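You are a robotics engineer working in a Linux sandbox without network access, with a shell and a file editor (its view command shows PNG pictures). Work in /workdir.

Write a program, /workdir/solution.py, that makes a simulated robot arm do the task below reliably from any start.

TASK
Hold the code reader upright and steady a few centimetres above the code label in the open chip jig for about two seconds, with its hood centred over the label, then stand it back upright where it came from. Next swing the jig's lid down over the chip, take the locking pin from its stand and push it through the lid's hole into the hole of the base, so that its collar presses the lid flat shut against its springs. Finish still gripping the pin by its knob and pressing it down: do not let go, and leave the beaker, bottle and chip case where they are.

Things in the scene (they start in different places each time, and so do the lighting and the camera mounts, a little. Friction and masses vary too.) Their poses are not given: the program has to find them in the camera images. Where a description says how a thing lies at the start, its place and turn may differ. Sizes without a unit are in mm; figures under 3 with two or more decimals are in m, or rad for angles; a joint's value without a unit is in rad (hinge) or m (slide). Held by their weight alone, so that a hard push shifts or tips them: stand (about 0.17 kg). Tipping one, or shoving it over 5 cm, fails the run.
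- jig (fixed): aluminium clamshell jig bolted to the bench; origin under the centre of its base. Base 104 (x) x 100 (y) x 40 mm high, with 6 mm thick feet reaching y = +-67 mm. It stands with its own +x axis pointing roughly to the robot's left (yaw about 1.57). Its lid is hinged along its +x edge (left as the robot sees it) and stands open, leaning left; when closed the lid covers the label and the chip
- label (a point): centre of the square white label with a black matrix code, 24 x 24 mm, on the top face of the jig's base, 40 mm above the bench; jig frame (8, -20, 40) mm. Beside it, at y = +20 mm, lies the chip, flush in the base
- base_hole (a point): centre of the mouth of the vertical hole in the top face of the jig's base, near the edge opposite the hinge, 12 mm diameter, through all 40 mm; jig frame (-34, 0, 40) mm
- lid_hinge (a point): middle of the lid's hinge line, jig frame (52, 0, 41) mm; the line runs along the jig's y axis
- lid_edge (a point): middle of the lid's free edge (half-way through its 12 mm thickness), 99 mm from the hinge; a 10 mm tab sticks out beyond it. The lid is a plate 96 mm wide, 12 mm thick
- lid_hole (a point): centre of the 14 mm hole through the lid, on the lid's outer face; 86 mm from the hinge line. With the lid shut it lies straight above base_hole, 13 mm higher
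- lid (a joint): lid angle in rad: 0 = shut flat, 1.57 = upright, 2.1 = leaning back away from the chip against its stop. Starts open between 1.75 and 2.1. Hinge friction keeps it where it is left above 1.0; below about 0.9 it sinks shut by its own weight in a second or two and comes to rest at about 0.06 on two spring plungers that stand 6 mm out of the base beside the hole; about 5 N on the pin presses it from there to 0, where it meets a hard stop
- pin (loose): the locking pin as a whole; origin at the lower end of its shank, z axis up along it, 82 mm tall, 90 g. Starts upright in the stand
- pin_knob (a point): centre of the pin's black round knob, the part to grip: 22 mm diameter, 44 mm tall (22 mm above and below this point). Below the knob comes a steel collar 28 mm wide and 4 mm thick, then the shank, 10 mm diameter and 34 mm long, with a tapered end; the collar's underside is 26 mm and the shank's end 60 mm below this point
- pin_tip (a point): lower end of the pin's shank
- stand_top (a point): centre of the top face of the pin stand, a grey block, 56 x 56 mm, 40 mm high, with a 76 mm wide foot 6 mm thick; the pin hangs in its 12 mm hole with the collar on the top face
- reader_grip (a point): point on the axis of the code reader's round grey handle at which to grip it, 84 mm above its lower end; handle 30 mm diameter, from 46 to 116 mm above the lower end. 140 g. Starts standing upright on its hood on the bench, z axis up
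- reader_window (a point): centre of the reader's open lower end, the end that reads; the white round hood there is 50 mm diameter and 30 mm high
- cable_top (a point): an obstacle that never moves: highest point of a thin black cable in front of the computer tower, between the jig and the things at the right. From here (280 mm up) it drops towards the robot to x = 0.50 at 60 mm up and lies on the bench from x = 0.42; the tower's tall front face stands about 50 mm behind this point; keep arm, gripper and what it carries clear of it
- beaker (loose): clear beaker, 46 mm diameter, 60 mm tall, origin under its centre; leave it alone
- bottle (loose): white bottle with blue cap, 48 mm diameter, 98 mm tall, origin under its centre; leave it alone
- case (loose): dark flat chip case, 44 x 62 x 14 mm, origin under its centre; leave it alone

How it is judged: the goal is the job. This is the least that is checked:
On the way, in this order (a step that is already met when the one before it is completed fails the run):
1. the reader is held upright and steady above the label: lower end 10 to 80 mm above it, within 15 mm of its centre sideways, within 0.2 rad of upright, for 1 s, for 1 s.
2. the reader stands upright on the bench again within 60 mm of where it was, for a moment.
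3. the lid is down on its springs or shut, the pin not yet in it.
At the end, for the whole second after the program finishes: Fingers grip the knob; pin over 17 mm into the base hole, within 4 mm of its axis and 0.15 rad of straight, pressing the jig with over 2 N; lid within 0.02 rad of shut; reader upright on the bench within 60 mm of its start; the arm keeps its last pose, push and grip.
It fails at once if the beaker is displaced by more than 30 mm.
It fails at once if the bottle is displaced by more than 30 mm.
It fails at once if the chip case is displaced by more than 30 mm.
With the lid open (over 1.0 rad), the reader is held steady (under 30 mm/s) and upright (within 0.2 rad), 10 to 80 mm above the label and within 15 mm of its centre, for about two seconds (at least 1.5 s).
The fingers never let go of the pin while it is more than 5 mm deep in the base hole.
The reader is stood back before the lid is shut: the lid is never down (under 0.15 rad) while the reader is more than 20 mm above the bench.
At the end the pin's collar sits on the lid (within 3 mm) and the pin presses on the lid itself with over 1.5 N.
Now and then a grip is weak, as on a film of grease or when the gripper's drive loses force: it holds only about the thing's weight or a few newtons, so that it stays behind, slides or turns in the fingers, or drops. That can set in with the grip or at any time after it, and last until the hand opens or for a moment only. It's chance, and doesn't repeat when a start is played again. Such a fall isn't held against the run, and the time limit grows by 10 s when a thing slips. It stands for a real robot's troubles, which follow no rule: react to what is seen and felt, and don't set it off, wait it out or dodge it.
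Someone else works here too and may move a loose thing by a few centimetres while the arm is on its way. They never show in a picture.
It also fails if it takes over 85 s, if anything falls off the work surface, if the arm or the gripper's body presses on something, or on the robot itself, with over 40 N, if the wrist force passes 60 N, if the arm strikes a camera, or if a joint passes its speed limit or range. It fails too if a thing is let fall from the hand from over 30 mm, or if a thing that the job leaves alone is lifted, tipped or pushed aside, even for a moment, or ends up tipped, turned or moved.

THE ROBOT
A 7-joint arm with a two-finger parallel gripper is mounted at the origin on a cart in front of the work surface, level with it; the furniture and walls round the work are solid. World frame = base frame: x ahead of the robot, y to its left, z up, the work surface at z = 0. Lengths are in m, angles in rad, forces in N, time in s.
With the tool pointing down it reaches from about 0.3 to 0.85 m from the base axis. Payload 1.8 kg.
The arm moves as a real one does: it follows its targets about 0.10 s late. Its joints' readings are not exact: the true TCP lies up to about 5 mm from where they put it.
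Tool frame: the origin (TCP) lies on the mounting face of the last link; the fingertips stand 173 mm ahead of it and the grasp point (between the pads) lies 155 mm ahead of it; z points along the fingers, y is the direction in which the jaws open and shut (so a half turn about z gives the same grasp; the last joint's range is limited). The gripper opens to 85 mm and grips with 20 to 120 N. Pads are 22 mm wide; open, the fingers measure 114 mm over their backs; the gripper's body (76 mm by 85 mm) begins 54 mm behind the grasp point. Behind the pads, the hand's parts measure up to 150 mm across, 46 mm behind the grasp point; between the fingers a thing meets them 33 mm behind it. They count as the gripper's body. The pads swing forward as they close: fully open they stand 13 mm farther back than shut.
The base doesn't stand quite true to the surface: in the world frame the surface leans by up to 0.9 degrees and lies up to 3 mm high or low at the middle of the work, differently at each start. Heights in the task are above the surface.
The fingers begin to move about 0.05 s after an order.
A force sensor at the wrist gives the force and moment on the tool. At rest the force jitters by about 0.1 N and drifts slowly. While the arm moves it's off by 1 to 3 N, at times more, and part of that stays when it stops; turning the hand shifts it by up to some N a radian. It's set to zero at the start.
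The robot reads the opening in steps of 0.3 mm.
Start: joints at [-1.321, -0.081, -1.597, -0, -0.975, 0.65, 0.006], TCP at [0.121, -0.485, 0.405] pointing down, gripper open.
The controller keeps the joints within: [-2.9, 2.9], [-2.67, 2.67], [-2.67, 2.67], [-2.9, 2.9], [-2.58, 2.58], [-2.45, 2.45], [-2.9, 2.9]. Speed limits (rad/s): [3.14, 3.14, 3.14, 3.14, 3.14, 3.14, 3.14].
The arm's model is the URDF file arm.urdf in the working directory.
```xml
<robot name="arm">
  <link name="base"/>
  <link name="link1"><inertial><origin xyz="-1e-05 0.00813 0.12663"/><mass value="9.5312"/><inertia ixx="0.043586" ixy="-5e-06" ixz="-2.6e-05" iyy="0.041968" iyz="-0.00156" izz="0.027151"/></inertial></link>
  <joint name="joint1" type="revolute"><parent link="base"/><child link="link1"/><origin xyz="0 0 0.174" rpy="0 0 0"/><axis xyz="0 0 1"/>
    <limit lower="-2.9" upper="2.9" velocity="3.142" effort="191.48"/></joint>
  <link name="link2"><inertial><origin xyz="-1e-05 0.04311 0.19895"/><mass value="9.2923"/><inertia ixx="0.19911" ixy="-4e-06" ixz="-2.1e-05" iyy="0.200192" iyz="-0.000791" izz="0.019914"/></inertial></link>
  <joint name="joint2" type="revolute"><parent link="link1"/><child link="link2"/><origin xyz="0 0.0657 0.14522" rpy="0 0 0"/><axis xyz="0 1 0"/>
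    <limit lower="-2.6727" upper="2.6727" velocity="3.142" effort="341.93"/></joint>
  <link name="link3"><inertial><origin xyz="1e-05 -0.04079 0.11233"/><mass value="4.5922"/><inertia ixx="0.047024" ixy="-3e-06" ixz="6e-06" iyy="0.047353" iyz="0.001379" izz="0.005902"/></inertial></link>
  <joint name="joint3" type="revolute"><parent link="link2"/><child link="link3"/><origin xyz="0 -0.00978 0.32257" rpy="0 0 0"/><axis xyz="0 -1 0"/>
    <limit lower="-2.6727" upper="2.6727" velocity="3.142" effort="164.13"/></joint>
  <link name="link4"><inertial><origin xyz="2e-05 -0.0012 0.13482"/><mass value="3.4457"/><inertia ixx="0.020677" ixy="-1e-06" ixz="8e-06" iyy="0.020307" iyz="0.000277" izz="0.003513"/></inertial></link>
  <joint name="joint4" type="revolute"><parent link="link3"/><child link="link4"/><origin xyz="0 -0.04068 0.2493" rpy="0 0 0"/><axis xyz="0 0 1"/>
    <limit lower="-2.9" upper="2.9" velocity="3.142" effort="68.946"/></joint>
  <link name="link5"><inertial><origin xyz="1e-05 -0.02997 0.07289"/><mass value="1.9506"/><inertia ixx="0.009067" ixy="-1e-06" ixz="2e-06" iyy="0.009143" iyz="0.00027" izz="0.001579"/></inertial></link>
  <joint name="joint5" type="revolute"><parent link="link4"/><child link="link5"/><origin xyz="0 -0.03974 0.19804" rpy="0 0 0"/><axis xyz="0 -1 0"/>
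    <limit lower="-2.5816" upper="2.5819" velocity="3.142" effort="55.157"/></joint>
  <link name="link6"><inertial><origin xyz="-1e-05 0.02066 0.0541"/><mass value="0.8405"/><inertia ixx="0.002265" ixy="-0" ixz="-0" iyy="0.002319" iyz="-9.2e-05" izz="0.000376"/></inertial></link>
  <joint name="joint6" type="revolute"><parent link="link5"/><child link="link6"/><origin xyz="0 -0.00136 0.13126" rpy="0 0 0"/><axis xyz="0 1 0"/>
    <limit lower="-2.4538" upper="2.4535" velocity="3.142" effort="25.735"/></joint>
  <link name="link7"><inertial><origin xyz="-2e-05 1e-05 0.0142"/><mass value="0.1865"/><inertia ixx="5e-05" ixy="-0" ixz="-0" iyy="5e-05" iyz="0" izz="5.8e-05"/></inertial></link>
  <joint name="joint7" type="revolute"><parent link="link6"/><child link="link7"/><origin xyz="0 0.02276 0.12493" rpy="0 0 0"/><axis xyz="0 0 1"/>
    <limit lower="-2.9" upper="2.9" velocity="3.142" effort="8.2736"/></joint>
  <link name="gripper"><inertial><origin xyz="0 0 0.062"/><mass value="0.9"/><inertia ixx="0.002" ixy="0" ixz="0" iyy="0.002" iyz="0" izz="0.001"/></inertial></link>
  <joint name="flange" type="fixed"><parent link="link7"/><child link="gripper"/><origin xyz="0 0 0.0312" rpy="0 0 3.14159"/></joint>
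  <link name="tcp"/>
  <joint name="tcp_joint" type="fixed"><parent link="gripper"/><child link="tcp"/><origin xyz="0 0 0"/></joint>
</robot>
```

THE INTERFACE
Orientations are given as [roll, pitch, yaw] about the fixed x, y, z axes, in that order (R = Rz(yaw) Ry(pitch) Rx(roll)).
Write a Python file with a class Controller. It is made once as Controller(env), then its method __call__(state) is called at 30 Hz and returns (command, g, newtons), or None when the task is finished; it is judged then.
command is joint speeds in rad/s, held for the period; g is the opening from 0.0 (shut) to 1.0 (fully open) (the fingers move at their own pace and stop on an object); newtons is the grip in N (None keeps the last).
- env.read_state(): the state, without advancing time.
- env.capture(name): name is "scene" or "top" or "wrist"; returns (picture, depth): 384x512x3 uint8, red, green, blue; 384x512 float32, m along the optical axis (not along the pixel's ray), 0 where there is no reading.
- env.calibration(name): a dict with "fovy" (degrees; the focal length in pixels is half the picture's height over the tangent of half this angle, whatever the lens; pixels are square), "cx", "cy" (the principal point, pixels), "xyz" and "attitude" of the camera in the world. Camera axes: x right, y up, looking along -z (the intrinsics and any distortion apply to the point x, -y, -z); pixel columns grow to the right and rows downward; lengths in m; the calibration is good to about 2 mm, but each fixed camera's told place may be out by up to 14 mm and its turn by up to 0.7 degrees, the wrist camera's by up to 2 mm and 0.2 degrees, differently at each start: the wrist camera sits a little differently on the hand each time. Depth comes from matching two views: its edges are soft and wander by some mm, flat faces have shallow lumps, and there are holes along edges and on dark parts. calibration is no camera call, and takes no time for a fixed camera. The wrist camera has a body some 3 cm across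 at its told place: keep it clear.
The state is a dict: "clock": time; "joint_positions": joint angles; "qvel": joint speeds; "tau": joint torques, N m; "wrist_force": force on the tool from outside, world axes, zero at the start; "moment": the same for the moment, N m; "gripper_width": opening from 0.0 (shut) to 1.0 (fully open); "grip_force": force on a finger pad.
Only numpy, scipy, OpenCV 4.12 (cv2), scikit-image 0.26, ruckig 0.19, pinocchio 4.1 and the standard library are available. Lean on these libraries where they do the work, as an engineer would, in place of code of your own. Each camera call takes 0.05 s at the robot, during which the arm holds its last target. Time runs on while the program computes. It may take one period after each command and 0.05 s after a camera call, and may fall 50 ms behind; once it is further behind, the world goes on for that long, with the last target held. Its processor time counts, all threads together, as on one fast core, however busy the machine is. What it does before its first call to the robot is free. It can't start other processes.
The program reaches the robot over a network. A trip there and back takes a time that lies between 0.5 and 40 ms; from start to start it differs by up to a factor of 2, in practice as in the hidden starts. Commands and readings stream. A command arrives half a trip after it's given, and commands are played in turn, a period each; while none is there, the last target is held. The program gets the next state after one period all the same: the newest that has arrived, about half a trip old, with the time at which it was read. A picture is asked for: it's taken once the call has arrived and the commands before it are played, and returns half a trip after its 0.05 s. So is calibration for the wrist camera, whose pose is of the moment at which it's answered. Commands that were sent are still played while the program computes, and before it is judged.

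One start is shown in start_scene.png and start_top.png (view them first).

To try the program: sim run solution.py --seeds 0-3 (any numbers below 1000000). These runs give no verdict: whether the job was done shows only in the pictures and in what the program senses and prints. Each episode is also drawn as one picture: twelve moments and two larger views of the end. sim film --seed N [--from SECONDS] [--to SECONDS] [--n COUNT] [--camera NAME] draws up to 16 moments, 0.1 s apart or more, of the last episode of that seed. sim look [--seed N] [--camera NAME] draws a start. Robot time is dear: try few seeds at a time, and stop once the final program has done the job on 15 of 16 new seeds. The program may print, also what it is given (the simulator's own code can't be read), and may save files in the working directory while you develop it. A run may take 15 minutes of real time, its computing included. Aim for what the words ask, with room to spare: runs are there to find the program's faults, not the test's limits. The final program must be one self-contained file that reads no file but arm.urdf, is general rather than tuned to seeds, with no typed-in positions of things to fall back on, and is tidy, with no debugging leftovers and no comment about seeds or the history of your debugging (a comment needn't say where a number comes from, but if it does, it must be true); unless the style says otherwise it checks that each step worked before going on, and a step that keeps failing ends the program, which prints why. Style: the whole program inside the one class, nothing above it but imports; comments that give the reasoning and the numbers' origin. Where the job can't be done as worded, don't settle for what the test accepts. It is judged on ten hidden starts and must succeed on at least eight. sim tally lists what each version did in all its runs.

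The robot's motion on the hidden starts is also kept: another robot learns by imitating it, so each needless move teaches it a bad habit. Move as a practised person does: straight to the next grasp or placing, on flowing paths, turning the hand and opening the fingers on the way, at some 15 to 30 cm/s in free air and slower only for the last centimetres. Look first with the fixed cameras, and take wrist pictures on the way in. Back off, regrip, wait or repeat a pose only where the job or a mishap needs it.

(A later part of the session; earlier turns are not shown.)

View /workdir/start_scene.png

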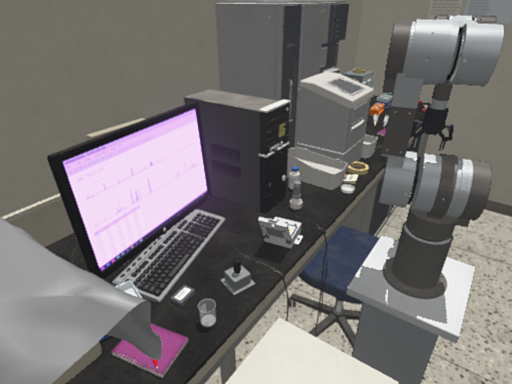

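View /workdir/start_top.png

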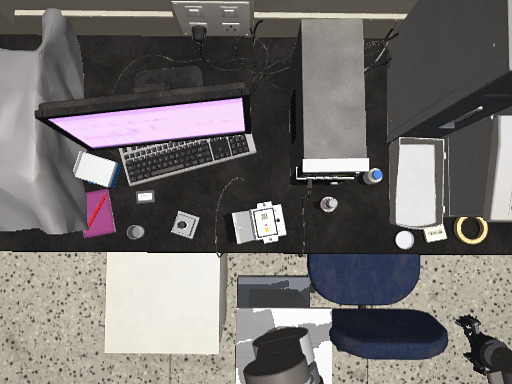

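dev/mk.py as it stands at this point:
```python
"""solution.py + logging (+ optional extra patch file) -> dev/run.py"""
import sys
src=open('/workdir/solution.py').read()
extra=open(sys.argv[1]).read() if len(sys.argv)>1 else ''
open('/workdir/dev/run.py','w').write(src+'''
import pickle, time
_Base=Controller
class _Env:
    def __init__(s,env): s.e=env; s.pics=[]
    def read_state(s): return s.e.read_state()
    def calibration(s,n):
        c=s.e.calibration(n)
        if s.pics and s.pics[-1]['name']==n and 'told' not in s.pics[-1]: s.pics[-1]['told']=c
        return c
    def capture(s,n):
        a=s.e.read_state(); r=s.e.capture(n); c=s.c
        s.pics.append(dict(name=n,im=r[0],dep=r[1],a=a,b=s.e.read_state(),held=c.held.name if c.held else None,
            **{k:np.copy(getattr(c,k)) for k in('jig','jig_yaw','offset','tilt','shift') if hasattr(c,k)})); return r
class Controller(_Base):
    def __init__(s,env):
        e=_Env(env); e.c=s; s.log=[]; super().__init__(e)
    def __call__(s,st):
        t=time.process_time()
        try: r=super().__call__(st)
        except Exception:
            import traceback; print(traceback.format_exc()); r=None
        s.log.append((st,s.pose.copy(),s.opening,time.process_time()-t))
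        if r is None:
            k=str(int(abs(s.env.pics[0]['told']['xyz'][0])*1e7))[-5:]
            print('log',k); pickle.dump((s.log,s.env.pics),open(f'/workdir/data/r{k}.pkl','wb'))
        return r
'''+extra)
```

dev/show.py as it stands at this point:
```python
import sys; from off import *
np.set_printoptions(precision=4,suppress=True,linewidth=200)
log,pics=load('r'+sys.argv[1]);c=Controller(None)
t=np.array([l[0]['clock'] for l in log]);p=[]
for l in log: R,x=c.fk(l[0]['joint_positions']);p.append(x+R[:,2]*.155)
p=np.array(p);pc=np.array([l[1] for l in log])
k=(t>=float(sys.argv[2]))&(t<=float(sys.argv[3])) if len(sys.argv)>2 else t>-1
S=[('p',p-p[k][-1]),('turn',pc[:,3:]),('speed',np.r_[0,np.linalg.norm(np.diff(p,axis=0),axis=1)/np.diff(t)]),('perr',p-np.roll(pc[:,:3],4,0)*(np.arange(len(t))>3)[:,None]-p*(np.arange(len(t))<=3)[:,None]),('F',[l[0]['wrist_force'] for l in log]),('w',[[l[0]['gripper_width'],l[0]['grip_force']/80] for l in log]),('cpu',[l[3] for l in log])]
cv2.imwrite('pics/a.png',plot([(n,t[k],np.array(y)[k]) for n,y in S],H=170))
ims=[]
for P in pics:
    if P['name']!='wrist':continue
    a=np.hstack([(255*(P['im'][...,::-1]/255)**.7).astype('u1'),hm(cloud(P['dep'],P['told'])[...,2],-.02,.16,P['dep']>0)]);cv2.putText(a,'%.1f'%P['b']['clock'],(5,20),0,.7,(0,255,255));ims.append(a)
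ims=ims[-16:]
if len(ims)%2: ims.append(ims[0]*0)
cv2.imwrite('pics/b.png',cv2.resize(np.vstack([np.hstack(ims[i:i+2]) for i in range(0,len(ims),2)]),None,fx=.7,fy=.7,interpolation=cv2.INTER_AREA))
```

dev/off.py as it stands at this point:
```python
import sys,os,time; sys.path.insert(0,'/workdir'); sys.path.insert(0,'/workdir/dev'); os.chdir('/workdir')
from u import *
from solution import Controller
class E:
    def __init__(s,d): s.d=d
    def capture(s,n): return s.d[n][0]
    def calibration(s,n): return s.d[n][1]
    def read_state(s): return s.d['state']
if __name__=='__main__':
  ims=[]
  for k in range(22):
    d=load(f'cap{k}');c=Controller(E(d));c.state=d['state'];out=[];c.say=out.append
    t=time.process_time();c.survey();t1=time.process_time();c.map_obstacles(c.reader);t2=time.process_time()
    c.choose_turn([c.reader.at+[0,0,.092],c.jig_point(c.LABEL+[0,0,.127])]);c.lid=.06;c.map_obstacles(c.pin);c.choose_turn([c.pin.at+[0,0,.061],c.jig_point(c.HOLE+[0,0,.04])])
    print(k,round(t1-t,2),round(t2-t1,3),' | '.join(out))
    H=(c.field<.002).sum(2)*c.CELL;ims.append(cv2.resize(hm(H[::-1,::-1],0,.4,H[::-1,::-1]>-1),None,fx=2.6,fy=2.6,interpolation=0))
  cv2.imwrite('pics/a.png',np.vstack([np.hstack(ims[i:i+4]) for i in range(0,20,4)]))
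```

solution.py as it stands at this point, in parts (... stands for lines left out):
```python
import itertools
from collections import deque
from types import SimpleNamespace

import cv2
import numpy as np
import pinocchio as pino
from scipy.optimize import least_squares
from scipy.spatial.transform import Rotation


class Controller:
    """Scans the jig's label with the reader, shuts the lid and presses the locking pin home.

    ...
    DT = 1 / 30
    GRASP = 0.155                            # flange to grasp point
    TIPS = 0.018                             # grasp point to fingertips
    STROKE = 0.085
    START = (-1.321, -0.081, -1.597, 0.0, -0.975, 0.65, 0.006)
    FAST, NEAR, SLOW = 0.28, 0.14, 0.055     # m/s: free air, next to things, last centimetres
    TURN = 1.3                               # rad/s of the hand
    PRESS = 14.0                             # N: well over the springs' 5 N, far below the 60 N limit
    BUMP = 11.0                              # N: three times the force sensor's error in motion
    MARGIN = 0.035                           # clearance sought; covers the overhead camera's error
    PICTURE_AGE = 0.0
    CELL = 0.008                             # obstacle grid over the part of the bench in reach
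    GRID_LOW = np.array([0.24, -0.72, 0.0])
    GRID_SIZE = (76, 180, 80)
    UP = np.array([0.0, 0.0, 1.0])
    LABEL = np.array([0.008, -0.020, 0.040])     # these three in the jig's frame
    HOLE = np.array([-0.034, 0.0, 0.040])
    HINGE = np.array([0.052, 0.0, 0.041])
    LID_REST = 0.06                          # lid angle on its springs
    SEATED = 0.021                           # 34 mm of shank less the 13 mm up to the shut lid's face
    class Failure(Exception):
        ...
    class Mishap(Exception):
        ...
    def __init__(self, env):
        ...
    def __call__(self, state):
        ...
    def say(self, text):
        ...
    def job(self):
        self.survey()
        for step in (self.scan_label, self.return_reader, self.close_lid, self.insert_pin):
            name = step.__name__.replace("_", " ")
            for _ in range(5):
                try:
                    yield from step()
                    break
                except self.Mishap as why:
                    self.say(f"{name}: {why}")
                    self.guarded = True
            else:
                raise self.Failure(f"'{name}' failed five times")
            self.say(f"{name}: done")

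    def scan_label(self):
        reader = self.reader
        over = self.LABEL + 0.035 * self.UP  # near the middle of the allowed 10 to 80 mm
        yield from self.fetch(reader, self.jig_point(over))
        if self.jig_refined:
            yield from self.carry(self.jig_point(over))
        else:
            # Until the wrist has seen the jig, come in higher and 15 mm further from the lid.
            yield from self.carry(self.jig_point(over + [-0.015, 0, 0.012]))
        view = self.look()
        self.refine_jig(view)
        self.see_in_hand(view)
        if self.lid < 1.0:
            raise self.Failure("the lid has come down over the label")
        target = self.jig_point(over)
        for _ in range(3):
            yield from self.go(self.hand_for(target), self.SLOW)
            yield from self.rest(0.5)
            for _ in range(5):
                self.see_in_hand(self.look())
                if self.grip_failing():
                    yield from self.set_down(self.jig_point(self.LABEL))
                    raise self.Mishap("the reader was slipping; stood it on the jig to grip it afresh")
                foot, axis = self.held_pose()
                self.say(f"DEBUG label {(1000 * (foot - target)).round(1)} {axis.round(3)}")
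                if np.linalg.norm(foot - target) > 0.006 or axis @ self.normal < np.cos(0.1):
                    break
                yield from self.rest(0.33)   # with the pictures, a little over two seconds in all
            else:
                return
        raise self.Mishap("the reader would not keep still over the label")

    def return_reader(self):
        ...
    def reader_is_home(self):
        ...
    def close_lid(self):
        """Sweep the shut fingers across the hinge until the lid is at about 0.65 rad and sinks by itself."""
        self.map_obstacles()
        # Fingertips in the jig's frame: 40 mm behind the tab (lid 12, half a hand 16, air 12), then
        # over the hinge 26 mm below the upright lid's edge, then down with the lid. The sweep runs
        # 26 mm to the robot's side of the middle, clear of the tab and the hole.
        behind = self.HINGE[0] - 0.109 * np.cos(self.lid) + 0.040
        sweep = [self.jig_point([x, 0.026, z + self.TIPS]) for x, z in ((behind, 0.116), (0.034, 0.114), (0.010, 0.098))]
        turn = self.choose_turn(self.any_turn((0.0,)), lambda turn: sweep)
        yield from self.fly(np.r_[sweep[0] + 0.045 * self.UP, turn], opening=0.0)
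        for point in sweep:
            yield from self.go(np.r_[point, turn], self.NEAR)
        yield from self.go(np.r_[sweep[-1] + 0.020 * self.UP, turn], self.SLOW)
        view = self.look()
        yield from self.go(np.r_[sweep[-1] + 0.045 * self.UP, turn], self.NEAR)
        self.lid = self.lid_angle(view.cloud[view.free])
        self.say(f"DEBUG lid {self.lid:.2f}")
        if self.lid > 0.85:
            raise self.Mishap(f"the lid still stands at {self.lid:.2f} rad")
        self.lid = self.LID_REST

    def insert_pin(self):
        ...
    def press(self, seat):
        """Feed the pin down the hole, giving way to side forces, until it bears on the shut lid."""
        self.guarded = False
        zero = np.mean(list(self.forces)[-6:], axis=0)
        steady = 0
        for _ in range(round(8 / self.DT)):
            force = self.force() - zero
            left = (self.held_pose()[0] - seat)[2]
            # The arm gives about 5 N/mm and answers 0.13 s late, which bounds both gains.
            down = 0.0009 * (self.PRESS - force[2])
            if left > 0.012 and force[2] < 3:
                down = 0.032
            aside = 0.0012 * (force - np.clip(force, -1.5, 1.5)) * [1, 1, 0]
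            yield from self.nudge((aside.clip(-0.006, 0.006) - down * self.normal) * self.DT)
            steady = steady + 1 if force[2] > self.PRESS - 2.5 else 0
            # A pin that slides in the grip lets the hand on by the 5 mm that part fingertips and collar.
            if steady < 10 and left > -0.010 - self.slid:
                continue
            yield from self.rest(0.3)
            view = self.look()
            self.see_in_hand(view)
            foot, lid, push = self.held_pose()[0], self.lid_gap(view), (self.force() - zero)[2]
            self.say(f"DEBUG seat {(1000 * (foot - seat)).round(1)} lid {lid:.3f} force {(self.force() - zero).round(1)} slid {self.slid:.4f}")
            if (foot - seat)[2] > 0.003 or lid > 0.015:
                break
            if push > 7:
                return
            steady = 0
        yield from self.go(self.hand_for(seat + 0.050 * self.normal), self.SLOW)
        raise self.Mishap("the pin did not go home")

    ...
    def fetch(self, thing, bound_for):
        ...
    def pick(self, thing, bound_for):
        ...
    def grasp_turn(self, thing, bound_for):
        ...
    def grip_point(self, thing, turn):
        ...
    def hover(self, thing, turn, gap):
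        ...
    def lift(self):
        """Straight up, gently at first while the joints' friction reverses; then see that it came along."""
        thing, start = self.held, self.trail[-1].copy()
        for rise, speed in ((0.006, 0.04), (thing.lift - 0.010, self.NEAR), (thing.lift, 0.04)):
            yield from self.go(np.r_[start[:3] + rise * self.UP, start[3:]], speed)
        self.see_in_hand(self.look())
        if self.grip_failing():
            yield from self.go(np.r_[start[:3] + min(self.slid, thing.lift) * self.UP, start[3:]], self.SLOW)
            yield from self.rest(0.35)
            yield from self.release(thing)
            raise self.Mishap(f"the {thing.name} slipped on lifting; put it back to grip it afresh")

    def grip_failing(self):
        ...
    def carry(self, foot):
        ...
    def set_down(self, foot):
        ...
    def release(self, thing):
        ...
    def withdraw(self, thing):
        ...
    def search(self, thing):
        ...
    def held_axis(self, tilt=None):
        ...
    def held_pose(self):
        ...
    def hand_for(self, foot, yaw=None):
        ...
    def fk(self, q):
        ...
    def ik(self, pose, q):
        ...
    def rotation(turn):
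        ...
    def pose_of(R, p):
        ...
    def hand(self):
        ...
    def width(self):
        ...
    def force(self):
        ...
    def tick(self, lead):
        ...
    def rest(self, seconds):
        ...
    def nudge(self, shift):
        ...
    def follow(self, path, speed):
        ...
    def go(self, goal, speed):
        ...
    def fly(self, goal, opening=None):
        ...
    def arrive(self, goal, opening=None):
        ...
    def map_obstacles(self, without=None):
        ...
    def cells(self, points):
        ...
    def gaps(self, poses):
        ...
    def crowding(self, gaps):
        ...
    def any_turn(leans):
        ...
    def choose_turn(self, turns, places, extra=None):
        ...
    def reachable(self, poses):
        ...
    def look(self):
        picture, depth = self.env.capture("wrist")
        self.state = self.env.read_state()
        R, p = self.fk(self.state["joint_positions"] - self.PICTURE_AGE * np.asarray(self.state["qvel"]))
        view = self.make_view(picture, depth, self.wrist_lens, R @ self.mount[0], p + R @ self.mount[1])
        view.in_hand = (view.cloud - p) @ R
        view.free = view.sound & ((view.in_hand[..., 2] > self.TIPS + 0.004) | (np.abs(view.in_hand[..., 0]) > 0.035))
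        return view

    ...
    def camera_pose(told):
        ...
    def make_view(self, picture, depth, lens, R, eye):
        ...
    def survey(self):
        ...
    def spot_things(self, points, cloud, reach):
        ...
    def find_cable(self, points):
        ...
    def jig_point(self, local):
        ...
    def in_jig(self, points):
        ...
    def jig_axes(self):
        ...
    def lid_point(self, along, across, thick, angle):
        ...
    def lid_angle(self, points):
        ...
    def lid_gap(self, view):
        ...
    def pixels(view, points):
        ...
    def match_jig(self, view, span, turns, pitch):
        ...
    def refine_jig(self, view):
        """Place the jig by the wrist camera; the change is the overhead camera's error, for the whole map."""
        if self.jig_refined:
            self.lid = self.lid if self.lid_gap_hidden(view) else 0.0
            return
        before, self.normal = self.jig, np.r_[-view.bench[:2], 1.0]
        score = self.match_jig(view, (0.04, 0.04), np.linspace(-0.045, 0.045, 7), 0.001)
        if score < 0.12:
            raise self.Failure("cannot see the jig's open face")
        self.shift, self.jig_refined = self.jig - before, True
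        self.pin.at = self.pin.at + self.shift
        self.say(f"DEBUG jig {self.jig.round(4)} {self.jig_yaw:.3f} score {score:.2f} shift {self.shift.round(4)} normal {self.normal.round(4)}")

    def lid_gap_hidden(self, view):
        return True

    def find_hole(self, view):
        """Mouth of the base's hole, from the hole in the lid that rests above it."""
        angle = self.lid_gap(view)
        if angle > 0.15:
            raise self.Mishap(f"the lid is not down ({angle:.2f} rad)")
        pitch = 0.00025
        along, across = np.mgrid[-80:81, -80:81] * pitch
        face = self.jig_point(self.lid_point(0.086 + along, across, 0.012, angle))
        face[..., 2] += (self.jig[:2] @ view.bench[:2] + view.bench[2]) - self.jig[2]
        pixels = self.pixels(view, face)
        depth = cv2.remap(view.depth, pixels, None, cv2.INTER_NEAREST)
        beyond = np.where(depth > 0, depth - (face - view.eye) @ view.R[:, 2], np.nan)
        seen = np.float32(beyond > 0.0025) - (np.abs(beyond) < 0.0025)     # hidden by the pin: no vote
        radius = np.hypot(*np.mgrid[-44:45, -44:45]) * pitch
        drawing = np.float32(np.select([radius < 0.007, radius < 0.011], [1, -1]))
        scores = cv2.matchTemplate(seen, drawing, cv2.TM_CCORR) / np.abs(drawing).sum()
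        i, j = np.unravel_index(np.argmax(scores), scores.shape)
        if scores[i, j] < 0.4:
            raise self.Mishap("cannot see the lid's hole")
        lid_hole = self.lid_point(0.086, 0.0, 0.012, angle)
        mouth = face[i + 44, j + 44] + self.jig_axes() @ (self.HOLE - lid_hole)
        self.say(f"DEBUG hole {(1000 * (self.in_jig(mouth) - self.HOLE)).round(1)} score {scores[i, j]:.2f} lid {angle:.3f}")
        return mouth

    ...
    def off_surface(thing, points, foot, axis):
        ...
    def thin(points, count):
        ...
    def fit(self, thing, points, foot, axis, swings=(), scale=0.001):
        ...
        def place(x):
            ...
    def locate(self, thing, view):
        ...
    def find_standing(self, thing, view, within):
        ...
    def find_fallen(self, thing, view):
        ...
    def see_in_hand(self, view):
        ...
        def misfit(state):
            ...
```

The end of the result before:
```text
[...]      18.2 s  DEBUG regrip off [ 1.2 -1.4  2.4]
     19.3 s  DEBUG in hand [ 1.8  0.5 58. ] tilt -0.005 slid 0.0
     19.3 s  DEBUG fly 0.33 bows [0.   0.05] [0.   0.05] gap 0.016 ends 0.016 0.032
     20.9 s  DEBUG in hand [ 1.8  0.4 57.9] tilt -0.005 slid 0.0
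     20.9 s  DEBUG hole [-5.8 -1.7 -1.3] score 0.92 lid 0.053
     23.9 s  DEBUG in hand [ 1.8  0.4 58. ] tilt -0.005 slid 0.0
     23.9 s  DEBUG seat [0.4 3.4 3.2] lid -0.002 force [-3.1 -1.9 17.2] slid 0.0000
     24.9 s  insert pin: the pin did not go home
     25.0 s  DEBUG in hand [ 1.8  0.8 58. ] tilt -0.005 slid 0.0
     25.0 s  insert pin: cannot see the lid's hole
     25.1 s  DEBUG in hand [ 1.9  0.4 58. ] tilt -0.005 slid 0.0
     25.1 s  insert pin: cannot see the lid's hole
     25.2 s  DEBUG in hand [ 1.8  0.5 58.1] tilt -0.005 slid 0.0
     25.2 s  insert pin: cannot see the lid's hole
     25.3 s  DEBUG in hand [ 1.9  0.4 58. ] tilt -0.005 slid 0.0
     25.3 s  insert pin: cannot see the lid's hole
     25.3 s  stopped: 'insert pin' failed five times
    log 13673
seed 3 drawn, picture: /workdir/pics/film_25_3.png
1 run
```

```bash
cd /workdir; python3 - <<'E'
s=open('dev/mk.py').read()
s=s.replace("""held=c.held.name""","""lens=c.wrist_lens,mount=c.mount,held=c.held.name""")
open('dev/mk.py','w').write(s)
s=open('dev/show.py').read()
s=s.replace("cloud(P['dep'],P['told'])","wview(c,P).cloud")
open('dev/show.py','w').write(s)
s=open('dev/off.py').read()
s=s.replace("if __name__","""def wview(c,P,q=None):
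    c.wrist_lens=P.get('lens') or load('cap0')['wrist'][1]
    c.mount=P.get('mount') or (Ro.from_euler('xyz',[2.8674,-0.0002,1.5704]).as_matrix()*[1,-1,-1],np.array([.0693,.0199,.0321-.155]))
    R,p=c.fk(P['b']['joint_positions'] if q is None else q)
    v=c.make_view(P['im'],P['dep'],c.wrist_lens,R@c.mount[0],p+R@c.mount[1]);v.in_hand=(v.cloud-p)@R
    v.free=v.sound&((v.in_hand[...,2]>.022)|(abs(v.in_hand[...,0])>.035));return v
if __name__""")
open('dev/off.py','w').write(s)
E
cat > dev/age.py <<'E'
from off import *
np.set_printoptions(precision=1,suppress=True,linewidth=200)
log,pics=load('r'+sys.argv[1]);c=Controller(None)
S=sorted([l[0] for l in log]+[P['b'] for P in pics],key=lambda s:s['clock']);t=[s['clock'] for s in S];Q=np.array([s['joint_positions'] for s in S])
for P in pics[1:]:
    r=[];
    for age in(0,.02,.04,.06,.08,.1,.12):
        q=np.array([np.interp(P['b']['clock']-age,t,x) for x in Q.T]);v=wview(c,P,q);x=c.fk(q)[1];r.append(1000*(v.bench@[x[0],x[1],1]))
    print('%.3f %.3f'%(P['a']['clock'],P['b']['clock']-P['a']['clock']),(x*1000),np.array(r),v.bench[:2]*1000)
E
python3 dev/age.py 13673; python3 dev/show.py 13673
```

View /workdir/pics/a.png

```text
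2.150 0.067 [ 394.1 -167.7  178.8] [-4.3 -3.6 -2.9 -2.1 -1.2 -0.2  0.7] [21.9  3.6]
3.183 0.058 [ 411.8 -151.3   91.5] [-2.8 -2.5 -2.3 -2.  -1.4 -0.7  0.3] [21.3  4.1]
3.642 0.058 [ 411.5 -151.6   87.1] [-1.6 -1.8 -2.1 -2.3 -2.4 -2.4 -2.3] [21.7  4.2]
4.633 0.067 [ 404.1 -152.1   94.5] [ 4.7  2.2 -0.2 -2.6 -4.9 -7.3 -9.2] [18.  5.]
6.033 0.058 [488.3  72.5 196.7] [-2.2 -1.3 -0.4  0.4  0.8  1.   1. ] [23.6  6.9]
7.250 0.067 [491.7 115.2 164.7] [0.3 0.2 0.2 0.2 0.2 0.2 0.2] [21.4  7.1]
7.650 0.058 [491.8 115.2 164.7] [0.3 0.3 0.3 0.3 0.2 0.2 0.2] [21.6  6.7]
8.042 0.058 [491.8 115.2 164.8] [0.2 0.2 0.2 0.2 0.2 0.2 0.3] [21.6  7. ]
8.433 0.067 [491.7 115.2 164.8] [0.2 0.2 0.2 0.2 0.2 0.2 0.2] [21.9  7.1]
8.833 0.058 [491.6 115.2 164.8] [0.2 0.2 0.2 0.2 0.2 0.2 0.2] [21.5  7. ]
10.692 0.067 [ 404.8 -140.9  131.9] [-4.9 -3.9 -3.  -2.1 -1.1 -0.1  0.9] [21.9  3.2]
11.992 0.058 [ 411.  -153.7   88.2] [-2.2 -2.2 -2.3 -2.3 -2.3 -2.3 -2.3] [21.8  4. ]
15.617 0.058 [443.4 119.7 117.6] [ 0.9  0.4 -0.2 -0.7 -0.7 -0.5 -0.1] [23.5  7.6]
17.175 0.067 [499.5 371.4 150.8] [-1.5 -0.5  0.6  1.6  2.5  3.4  4.1] [22.   9.7]
18.142 0.058 [497.7 387.6  67.9] [0.9 1.1 1.3 1.6 2.2 2.9 3.8] [20.1  8.7]
19.267 0.067 [494.6 385.9  83.1] [ 9.7  6.8  3.9  1.  -2.3 -5.7 -9.3] [14.4  4.2]
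20.867 0.058 [475.5  89.4 152.8] [-4.1 -2.5 -0.9  0.6  2.1  3.6  5. ] [21.2  6.9]
23.892 0.058 [476.2  72.7  76.6] [-0.3 -0.3 -0.3 -0.3 -0.3 -0.3 -0.3] [21.6  6.3]
24.950 0.067 [474.3  71.  108.4] [ 2.9  1.8  0.7 -0.4 -1.5 -2.7 -3.8] [22.1  5.5]
25.050 0.058 [473.9  70.1 113.6] [ 0.5  0.1 -0.2 -0.6 -1.5 -2.4 -3.5] [22.4  6.7]
25.142 0.067 [473.9  69.4 117.3] [ 0.2  0.  -0.1 -0.3 -0.5 -0.6 -1. ] [23.1  6.3]
25.242 0.058 [473.2  69.3 118.2] [ 0.5  0.2 -0.1 -0.5 -0.8 -1.  -1.2] [22.1  6.3]
```

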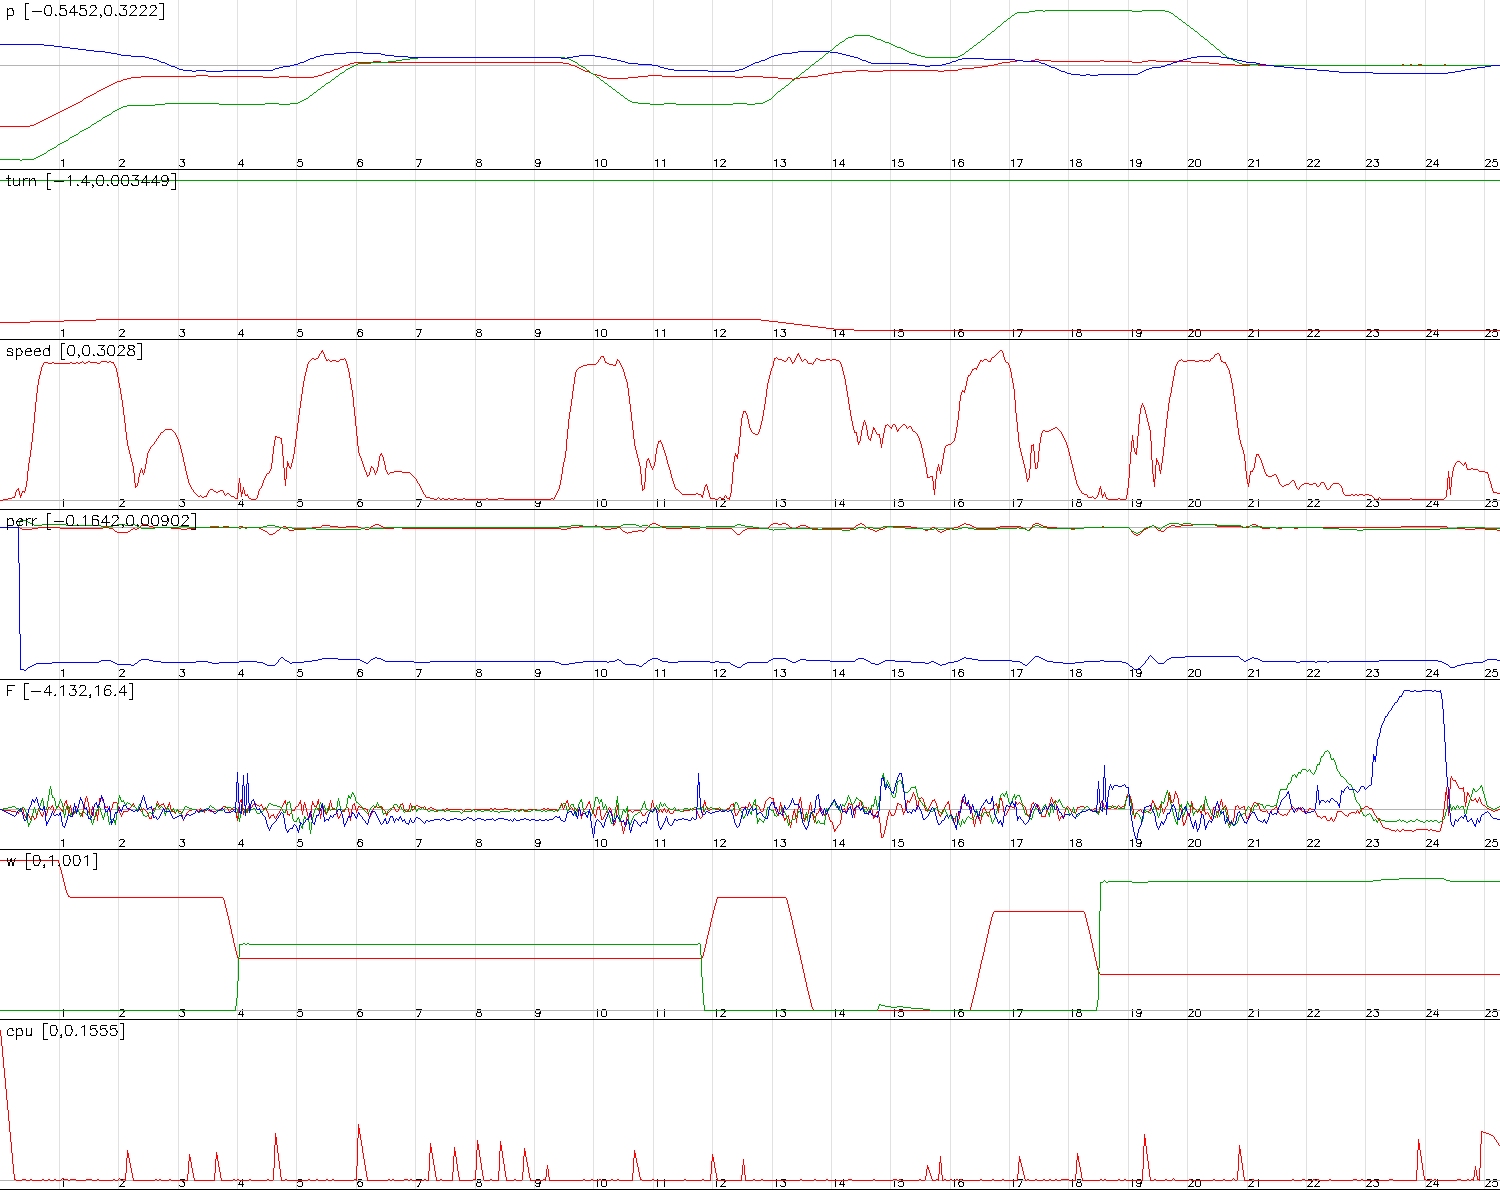

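```bash
cd /workdir; cat > dev/ed.py <<'E'
def edit(pairs,f='/workdir/solution.py'):
    s=open(f).read()
    for a,b in pairs:
        assert s.count(a)==1,(s.count(a),a)
        s=s.replace(a,b)
    open(f,'w').write(s)
E
python3 - <<'E'
import sys;sys.path.insert(0,'dev')
from ed import edit
edit([
("from scipy.optimize","from scipy.interpolate import CubicHermiteSpline\nfrom scipy.optimize"),
("    PICTURE_AGE = 0.0\n",""),
('''        picture, depth = self.env.capture("wrist")
        self.state = self.env.read_state()
        R, p = self.fk(self.state["joint_positions"] - self.PICTURE_AGE * np.asarray(self.state["qvel"]))
''','''        """Wrist picture. It shows the start of the call's 0.05 s, so the joints are interpolated to then."""
        states = [self.env.read_state()]
        picture, depth = self.env.capture("wrist")
        states.append(self.env.read_state())
        self.state = states[1]
        joints = CubicHermiteSpline(*([state[key] for state in states] for key in ("clock", "joint_positions", "qvel")))
        R, p = self.fk(joints(self.state["clock"] - 0.053))
'''),
('''            for _ in range(5):
                try:
                    yield from step()''','''            for attempt in range(5):
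                try:
                    if attempt:              # let the interrupted motion die away
                        yield from self.rest(0.3)
                    yield from step()'''),
('''        if self.lid < 1.0:
            raise self.Failure("the lid has come down over the label")
''',''),
('''        if self.jig_refined:
            self.lid = self.lid if self.lid_gap_hidden(view) else 0.0
            return
''',''),
('''        self.shift, self.jig_refined = self.jig - before, True
        self.pin.at = self.pin.at + self.shift
''','''        self.shift, self.jig_refined = self.shift + self.jig - before, True
        self.pin.at = self.pin.at + self.jig - before
'''),
('''    def lid_gap_hidden(self, view):
        return True

''',''),
('''        if scores[i, j] < 0.4:
            raise self.Mishap("cannot see the lid's hole")
''','''        if scores[i, j] < 0.5:               # mostly hidden: go by the jig's pose as seen when it was open
            return self.jig_point(self.HOLE)
'''),
("(0.010, 0.098))]","(0.004, 0.094))]"),
("about 0.65 rad","about 0.6 rad"),
("(thing.lift - 0.010, self.NEAR), (thing.lift, 0.04)","(thing.lift - 0.012, self.NEAR), (thing.lift, 0.04)"),
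('''            if (foot - seat)[2] > 0.003 or lid > 0.015:''','''            collar = foot[2] + 0.034 - view.bench @ [*foot[:2], 1]       # shut, the lid's face is 53 mm up
            self.say(f"DEBUG collar {collar:.4f}")
            if collar > 0.055 or lid > 0.015:'''),
])
edit([("p.append(x+R[:,2]*.155)","p.append(x)")],'dev/show.py')
edit([("    def capture(s,n):\n        a=s.e.read_state()","    def capture(s,n):\n        a=s.e.read_state()")],'dev/mk.py')
E
python3 dev/mk.py; sim run dev/run.py --seeds 2-5 > dev/out.txt; grep -v "DEBUG label\|DEBUG in hand" dev/out.txt; grep "in hand" dev/out.txt | awk '$NF>2'
```

```text
seed 2: ran (25.17 s, 0.3 s of it while the program computed)
  peaks (forces smoothed over 0.04 s; joint_speed as a share of its limit): {'wrist_N': 15.59, 'joint_speed': 0.29}
  printed:
      0.0 s  DEBUG jig [0.502 0.057 0.   ] 1.27 lid 2.01 reader [ 0.478 -0.116  0.   ] pin [0.498 0.361 0.006]
      0.0 s  DEBUG turn [-2.    0.15] gaps [[0.03, 0.032, 0.039], [0.026, 0.029, 0.039]]
      0.0 s  DEBUG fly 0.51 bows [0. 0.] [0. 0.] gap 0.032 ends 0.042 0.032
      2.4 s  DEBUG reader at [ 0.4719 -0.1189 -0.0013] [-0.01 -0.01  1.  ], off [-6.2 -3.  -1.3] turn [-2.    0.15]
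      3.4 s  DEBUG regrip off [ 0.6  0.2 -0.4]
      4.5 s  DEBUG fly 0.28 bows [-0.13  0.05] [-0.13  0.  ] gap 0.013 ends 0.019 0.013
      5.9 s  DEBUG jig [0.4945 0.0565 0.0006] 1.256 score 0.38 shift [-0.0076 -0.0008  0.0006] normal [-0.0065 -0.0099  1.    ]
      8.7 s  scan label: done
      8.7 s  DEBUG fly 0.29 bows [-0.13  0.05] [-0.13  0.05] gap 0.019 ends 0.019 0.025
     11.9 s  return reader: done
     11.9 s  DEBUG turn [-1.8  0. ] gaps [[0.022, 0.025, 0.04], [0.04, 0.042, 0.042], [0.036, 0.042, 0.042]]
     11.9 s  DEBUG fly 0.39 bows [-0.13  0.05] [-0.13  0.05] gap 0.022 ends 0.022 0.033
     15.2 s  DEBUG lid 0.65
     15.2 s  close lid: done
     15.2 s  DEBUG turn [-1.8  0. ] gaps [[0.035, 0.038, 0.04], [0.02, 0.024, 0.03]]
     15.2 s  DEBUG fly 0.29 bows [0. 0.] [0. 0.] gap 0.042 ends 0.042 0.042
     16.7 s  DEBUG pin at [0.4879 0.3648 0.0092] [-0.01 -0.01  1.  ], off [-2.6  4.9  2.6] turn [-1.8  0. ]
     17.7 s  DEBUG regrip off [ 0.1 -0.1  0.3]
     18.8 s  DEBUG fly 0.35 bows [0.   0.05] [0.   0.05] gap 0.015 ends 0.015 0.024
     20.6 s  DEBUG hole [-1.5 -0.2 -0.4] score 0.92 lid 0.057
     23.8 s  DEBUG seat [ 0.2 -0.2 -0.1] lid -0.001 force [-3.   0.6 16.2] slid 0.0000
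     23.8 s  DEBUG collar 0.0528
     23.8 s  insert pin: done
    log 55436
seed 3: ran (28.57 s, 0.38 s of it while the program computed)
  peaks (forces smoothed over 0.04 s; joint_speed as a share of its limit): {'wrist_N': 19.5, 'joint_speed': 0.25}
  printed:
      0.0 s  DEBUG jig [0.472 0.092 0.   ] 1.61 lid 2.01 reader [ 0.406 -0.162  0.   ] pin [0.499 0.367 0.006]
      0.0 s  DEBUG turn [-1.3  0. ] gaps [[0.042, 0.042, 0.052], [0.042, 0.042, 0.052]]
      0.0 s  DEBUG fly 0.44 bows [0. 0.] [0. 0.] gap 0.042 ends 0.042 0.042
      2.2 s  DEBUG reader at [ 0.4116 -0.1535 -0.0022] [-0.02 -0.    1.  ], off [ 6.   8.7 -2.2] turn [-1.3  0. ]
      3.2 s  DEBUG regrip off [-0.5 -0.   0.1]
      4.3 s  DEBUG fly 0.28 bows [-0.06  0.05] [0. 0.] gap 0.019 ends 0.019 0.042
      5.7 s  DEBUG jig [4.755e-01 1.052e-01 1.000e-04] 1.596 score 0.24 shift [0.0035 0.0132 0.0001] normal [-0.0212 -0.0062  1.    ]
      8.8 s  scan label: done
      8.8 s  DEBUG fly 0.30 bows [-0.06  0.05] [-0.06  0.  ] gap 0.019 ends 0.019 0.027
     12.0 s  return reader: done
     12.0 s  DEBUG turn [-1.4  0. ] gaps [[0.023, 0.029, 0.042], [0.036, 0.042, 0.042], [0.042, 0.042, 0.052]]
     12.0 s  DEBUG fly 0.41 bows [-0.06  0.  ] [0.   0.05] gap 0.022 ends 0.022 0.033
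     15.4 s  DEBUG lid 0.67
     15.4 s  close lid: done
     15.4 s  DEBUG turn [-1.4  0. ] gaps [[0.04, 0.04, 0.04], [0.029, 0.03, 0.032]]
     15.4 s  DEBUG fly 0.28 bows [0. 0.] [0. 0.] gap 0.042 ends 0.042 0.042
     16.8 s  DEBUG pin at [0.5006 0.3871 0.0079] [-0.02 -0.01  1.  ], off [-1.9  6.4  1.8] turn [-1.4  0. ]
     17.8 s  DEBUG regrip off [ 0.4  0.2 -0.4]
     20.5 s  insert pin: the pin slipped on lifting; put it back to grip it afresh
     21.2 s  DEBUG regrip off [-0.4  0.   0.2]
     22.4 s  DEBUG fly 0.33 bows [0.   0.05] [0.   0.05] gap 0.016 ends 0.016 0.032
     24.0 s  DEBUG hole [-1.5 -0.2 -0.1] score 0.90 lid 0.056
     27.2 s  DEBUG seat [-0.1  0.1 -0.1] lid -0.002 force [-4.3  1.  19.5] slid 0.0000
     27.2 s  DEBUG collar 0.0527
     27.2 s  insert pin: done
    log 13673
seed 4: ran (28.4 s, 0.27 s of it while the program computed)
  peaks (forces smoothed over 0.04 s; joint_speed as a share of its limit): {'wrist_N': 17.46, 'joint_speed': 0.26}
  printed:
      0.0 s  DEBUG jig [0.436 0.048 0.   ] 1.23 lid 2.10 reader [ 0.419 -0.21   0.   ] pin [0.431 0.334 0.006]
      0.0 s  DEBUG turn [-1.4  0. ] gaps [[0.042, 0.042, 0.052], [0.037, 0.042, 0.042]]
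      0.0 s  DEBUG fly 0.41 bows [0. 0.] [0. 0.] gap 0.042 ends 0.042 0.042
      2.1 s  DEBUG reader at [ 0.434  -0.2217  0.0051] [0. 0. 1.], off [ 15.5 -11.7   5.1] turn [-1.4  0. ]
      3.1 s  DEBUG regrip off [ 0.  -0.3 -0.5]
      4.1 s  DEBUG fly 0.30 bows [0.   0.05] [-0.13  0.  ] gap 0.027 ends 0.027 0.042
      5.6 s  DEBUG jig [0.4511 0.043  0.0043] 1.261 score 0.33 shift [ 0.0151 -0.0053  0.0043] normal [0.0026 0.0015 1.    ]
      8.5 s  scan label: done
      8.5 s  DEBUG fly 0.29 bows [-0.06  0.05] [-0.06  0.  ] gap 0.019 ends 0.019 0.035
     11.8 s  return reader: done
     11.8 s  DEBUG turn [-1.6  0. ] gaps [[0.025, 0.033, 0.04], [0.042, 0.042, 0.044], [0.042, 0.042, 0.052]]
     11.8 s  DEBUG fly 0.44 bows [-0.06  0.05] [-0.06  0.05] gap 0.022 ends 0.022 0.037
     15.3 s  DEBUG lid 0.59
     15.3 s  close lid: done
     15.3 s  DEBUG turn [-1.6  0. ] gaps [[0.038, 0.04, 0.041], [0.03, 0.03, 0.032]]
     15.3 s  DEBUG fly 0.27 bows [0. 0.] [0. 0.] gap 0.042 ends 0.042 0.042
     16.7 s  DEBUG pin at [0.4401 0.3313 0.0091] [ 0. -0.  1.], off [-5.6  2.1 -1.2] turn [-1.6  0. ]
     17.6 s  DEBUG regrip off [ 0.1 -0.7  0.1]
     20.4 s  insert pin: the pin slipped on lifting; put it back to grip it afresh
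     21.1 s  DEBUG regrip off [ 0. -0. -0.]
     22.2 s  DEBUG fly 0.34 bows [0.   0.11] [0. 0.] gap 0.016 ends 0.016 0.032
     23.8 s  DEBUG hole [-1.5  0.5  0.3] score 0.88 lid 0.055
     27.0 s  DEBUG seat [ 0.1 -0.1 -0.9] lid -0.003 force [-3.5 -1.2 17.8] slid 0.0000
     27.0 s  DEBUG collar 0.0525
     27.0 s  insert pin: done
    log 31029
seed 5: ran (26.8 s, 0.39 s of it while the program computed)
  peaks (forces smoothed over 0.04 s; joint_speed as a share of its limit): {'wrist_N': 17.82, 'joint_speed': 0.34}
  printed:
      0.0 s  DEBUG jig [0.483 0.093 0.   ] 1.39 lid 1.90 reader [0.388 0.363 0.   ] pin [ 0.433 -0.225  0.006]
      0.0 s  DEBUG turn [-1.3  0. ] gaps [[0.042, 0.042, 0.052], [0.042, 0.042, 0.05]]
      0.0 s  DEBUG fly 0.89 bows [0. 0.] [0. 0.] gap -0.008 ends 0.042 0.042
      3.8 s  DEBUG reader at [0.3853 0.3672 0.004 ] [-0.   -0.02  1.  ], off [-2.6  4.3  4. ] turn [-1.3  0. ]
      4.7 s  DEBUG regrip off [-0.3  0.3 -0.5]
      5.7 s  DEBUG fly 0.40 bows [0.   0.05] [-0.13  0.19] gap 0.027 ends 0.027 0.042
      7.6 s  DEBUG jig [0.4869 0.0921 0.0005] 1.406 score 0.35 shift [ 0.0039 -0.0007  0.0005] normal [-0.0052 -0.0138  1.    ]
     10.5 s  scan label: done
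     10.5 s  DEBUG fly 0.42 bows [-0.13  0.19] [-0.06  0.11] gap 0.017 ends 0.019 0.035
     14.1 s  return reader: done
     14.1 s  DEBUG turn [-1.7  0. ] gaps [[0.015, 0.018, 0.037], [0.036, 0.042, 0.042], [0.042, 0.042, 0.05]]
     14.1 s  DEBUG fly 0.18 bows [0.   0.05] [0. 0.] gap 0.022 ends 0.022 0.026
     16.6 s  DEBUG lid 0.62
     16.6 s  close lid: done
     16.6 s  DEBUG turn [-1.7  0. ] gaps [[0.04, 0.04, 0.041], [0.03, 0.03, 0.032]]
     16.6 s  DEBUG fly 0.34 bows [-0.06  0.  ] [-0.06  0.  ] gap 0.037 ends 0.042 0.042
     18.2 s  DEBUG pin at [ 0.4376 -0.2276  0.002 ] [-0.   -0.01  1.  ], off [ 0.4 -1.8 -4.4] turn [-1.7  0. ]
     19.2 s  DEBUG regrip off [ 0.2  0.1 -0.2]
     20.4 s  DEBUG fly 0.37 bows [0.   0.19] [-0.13  0.  ] gap 0.008 ends 0.008 0.032
     22.2 s  DEBUG hole [-1.5  2.2  0.4] score 0.74 lid 0.054
     25.4 s  DEBUG seat [ 0.1 -0.  -1.3] lid -0.004 force [-3.5 -1.1 17.7] slid 0.0001
     25.4 s  DEBUG collar 0.0523
     25.4 s  insert pin: done
    log 74502
seed 2 drawn, picture: /workdir/pics/film_29_2.png
seed 3 drawn, picture: /workdir/pics/film_29_3.png
seed 4 drawn, picture: /workdir/pics/film_29_4.png
seed 5 drawn, picture: /workdir/pics/film_29_5.png
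4 run
```

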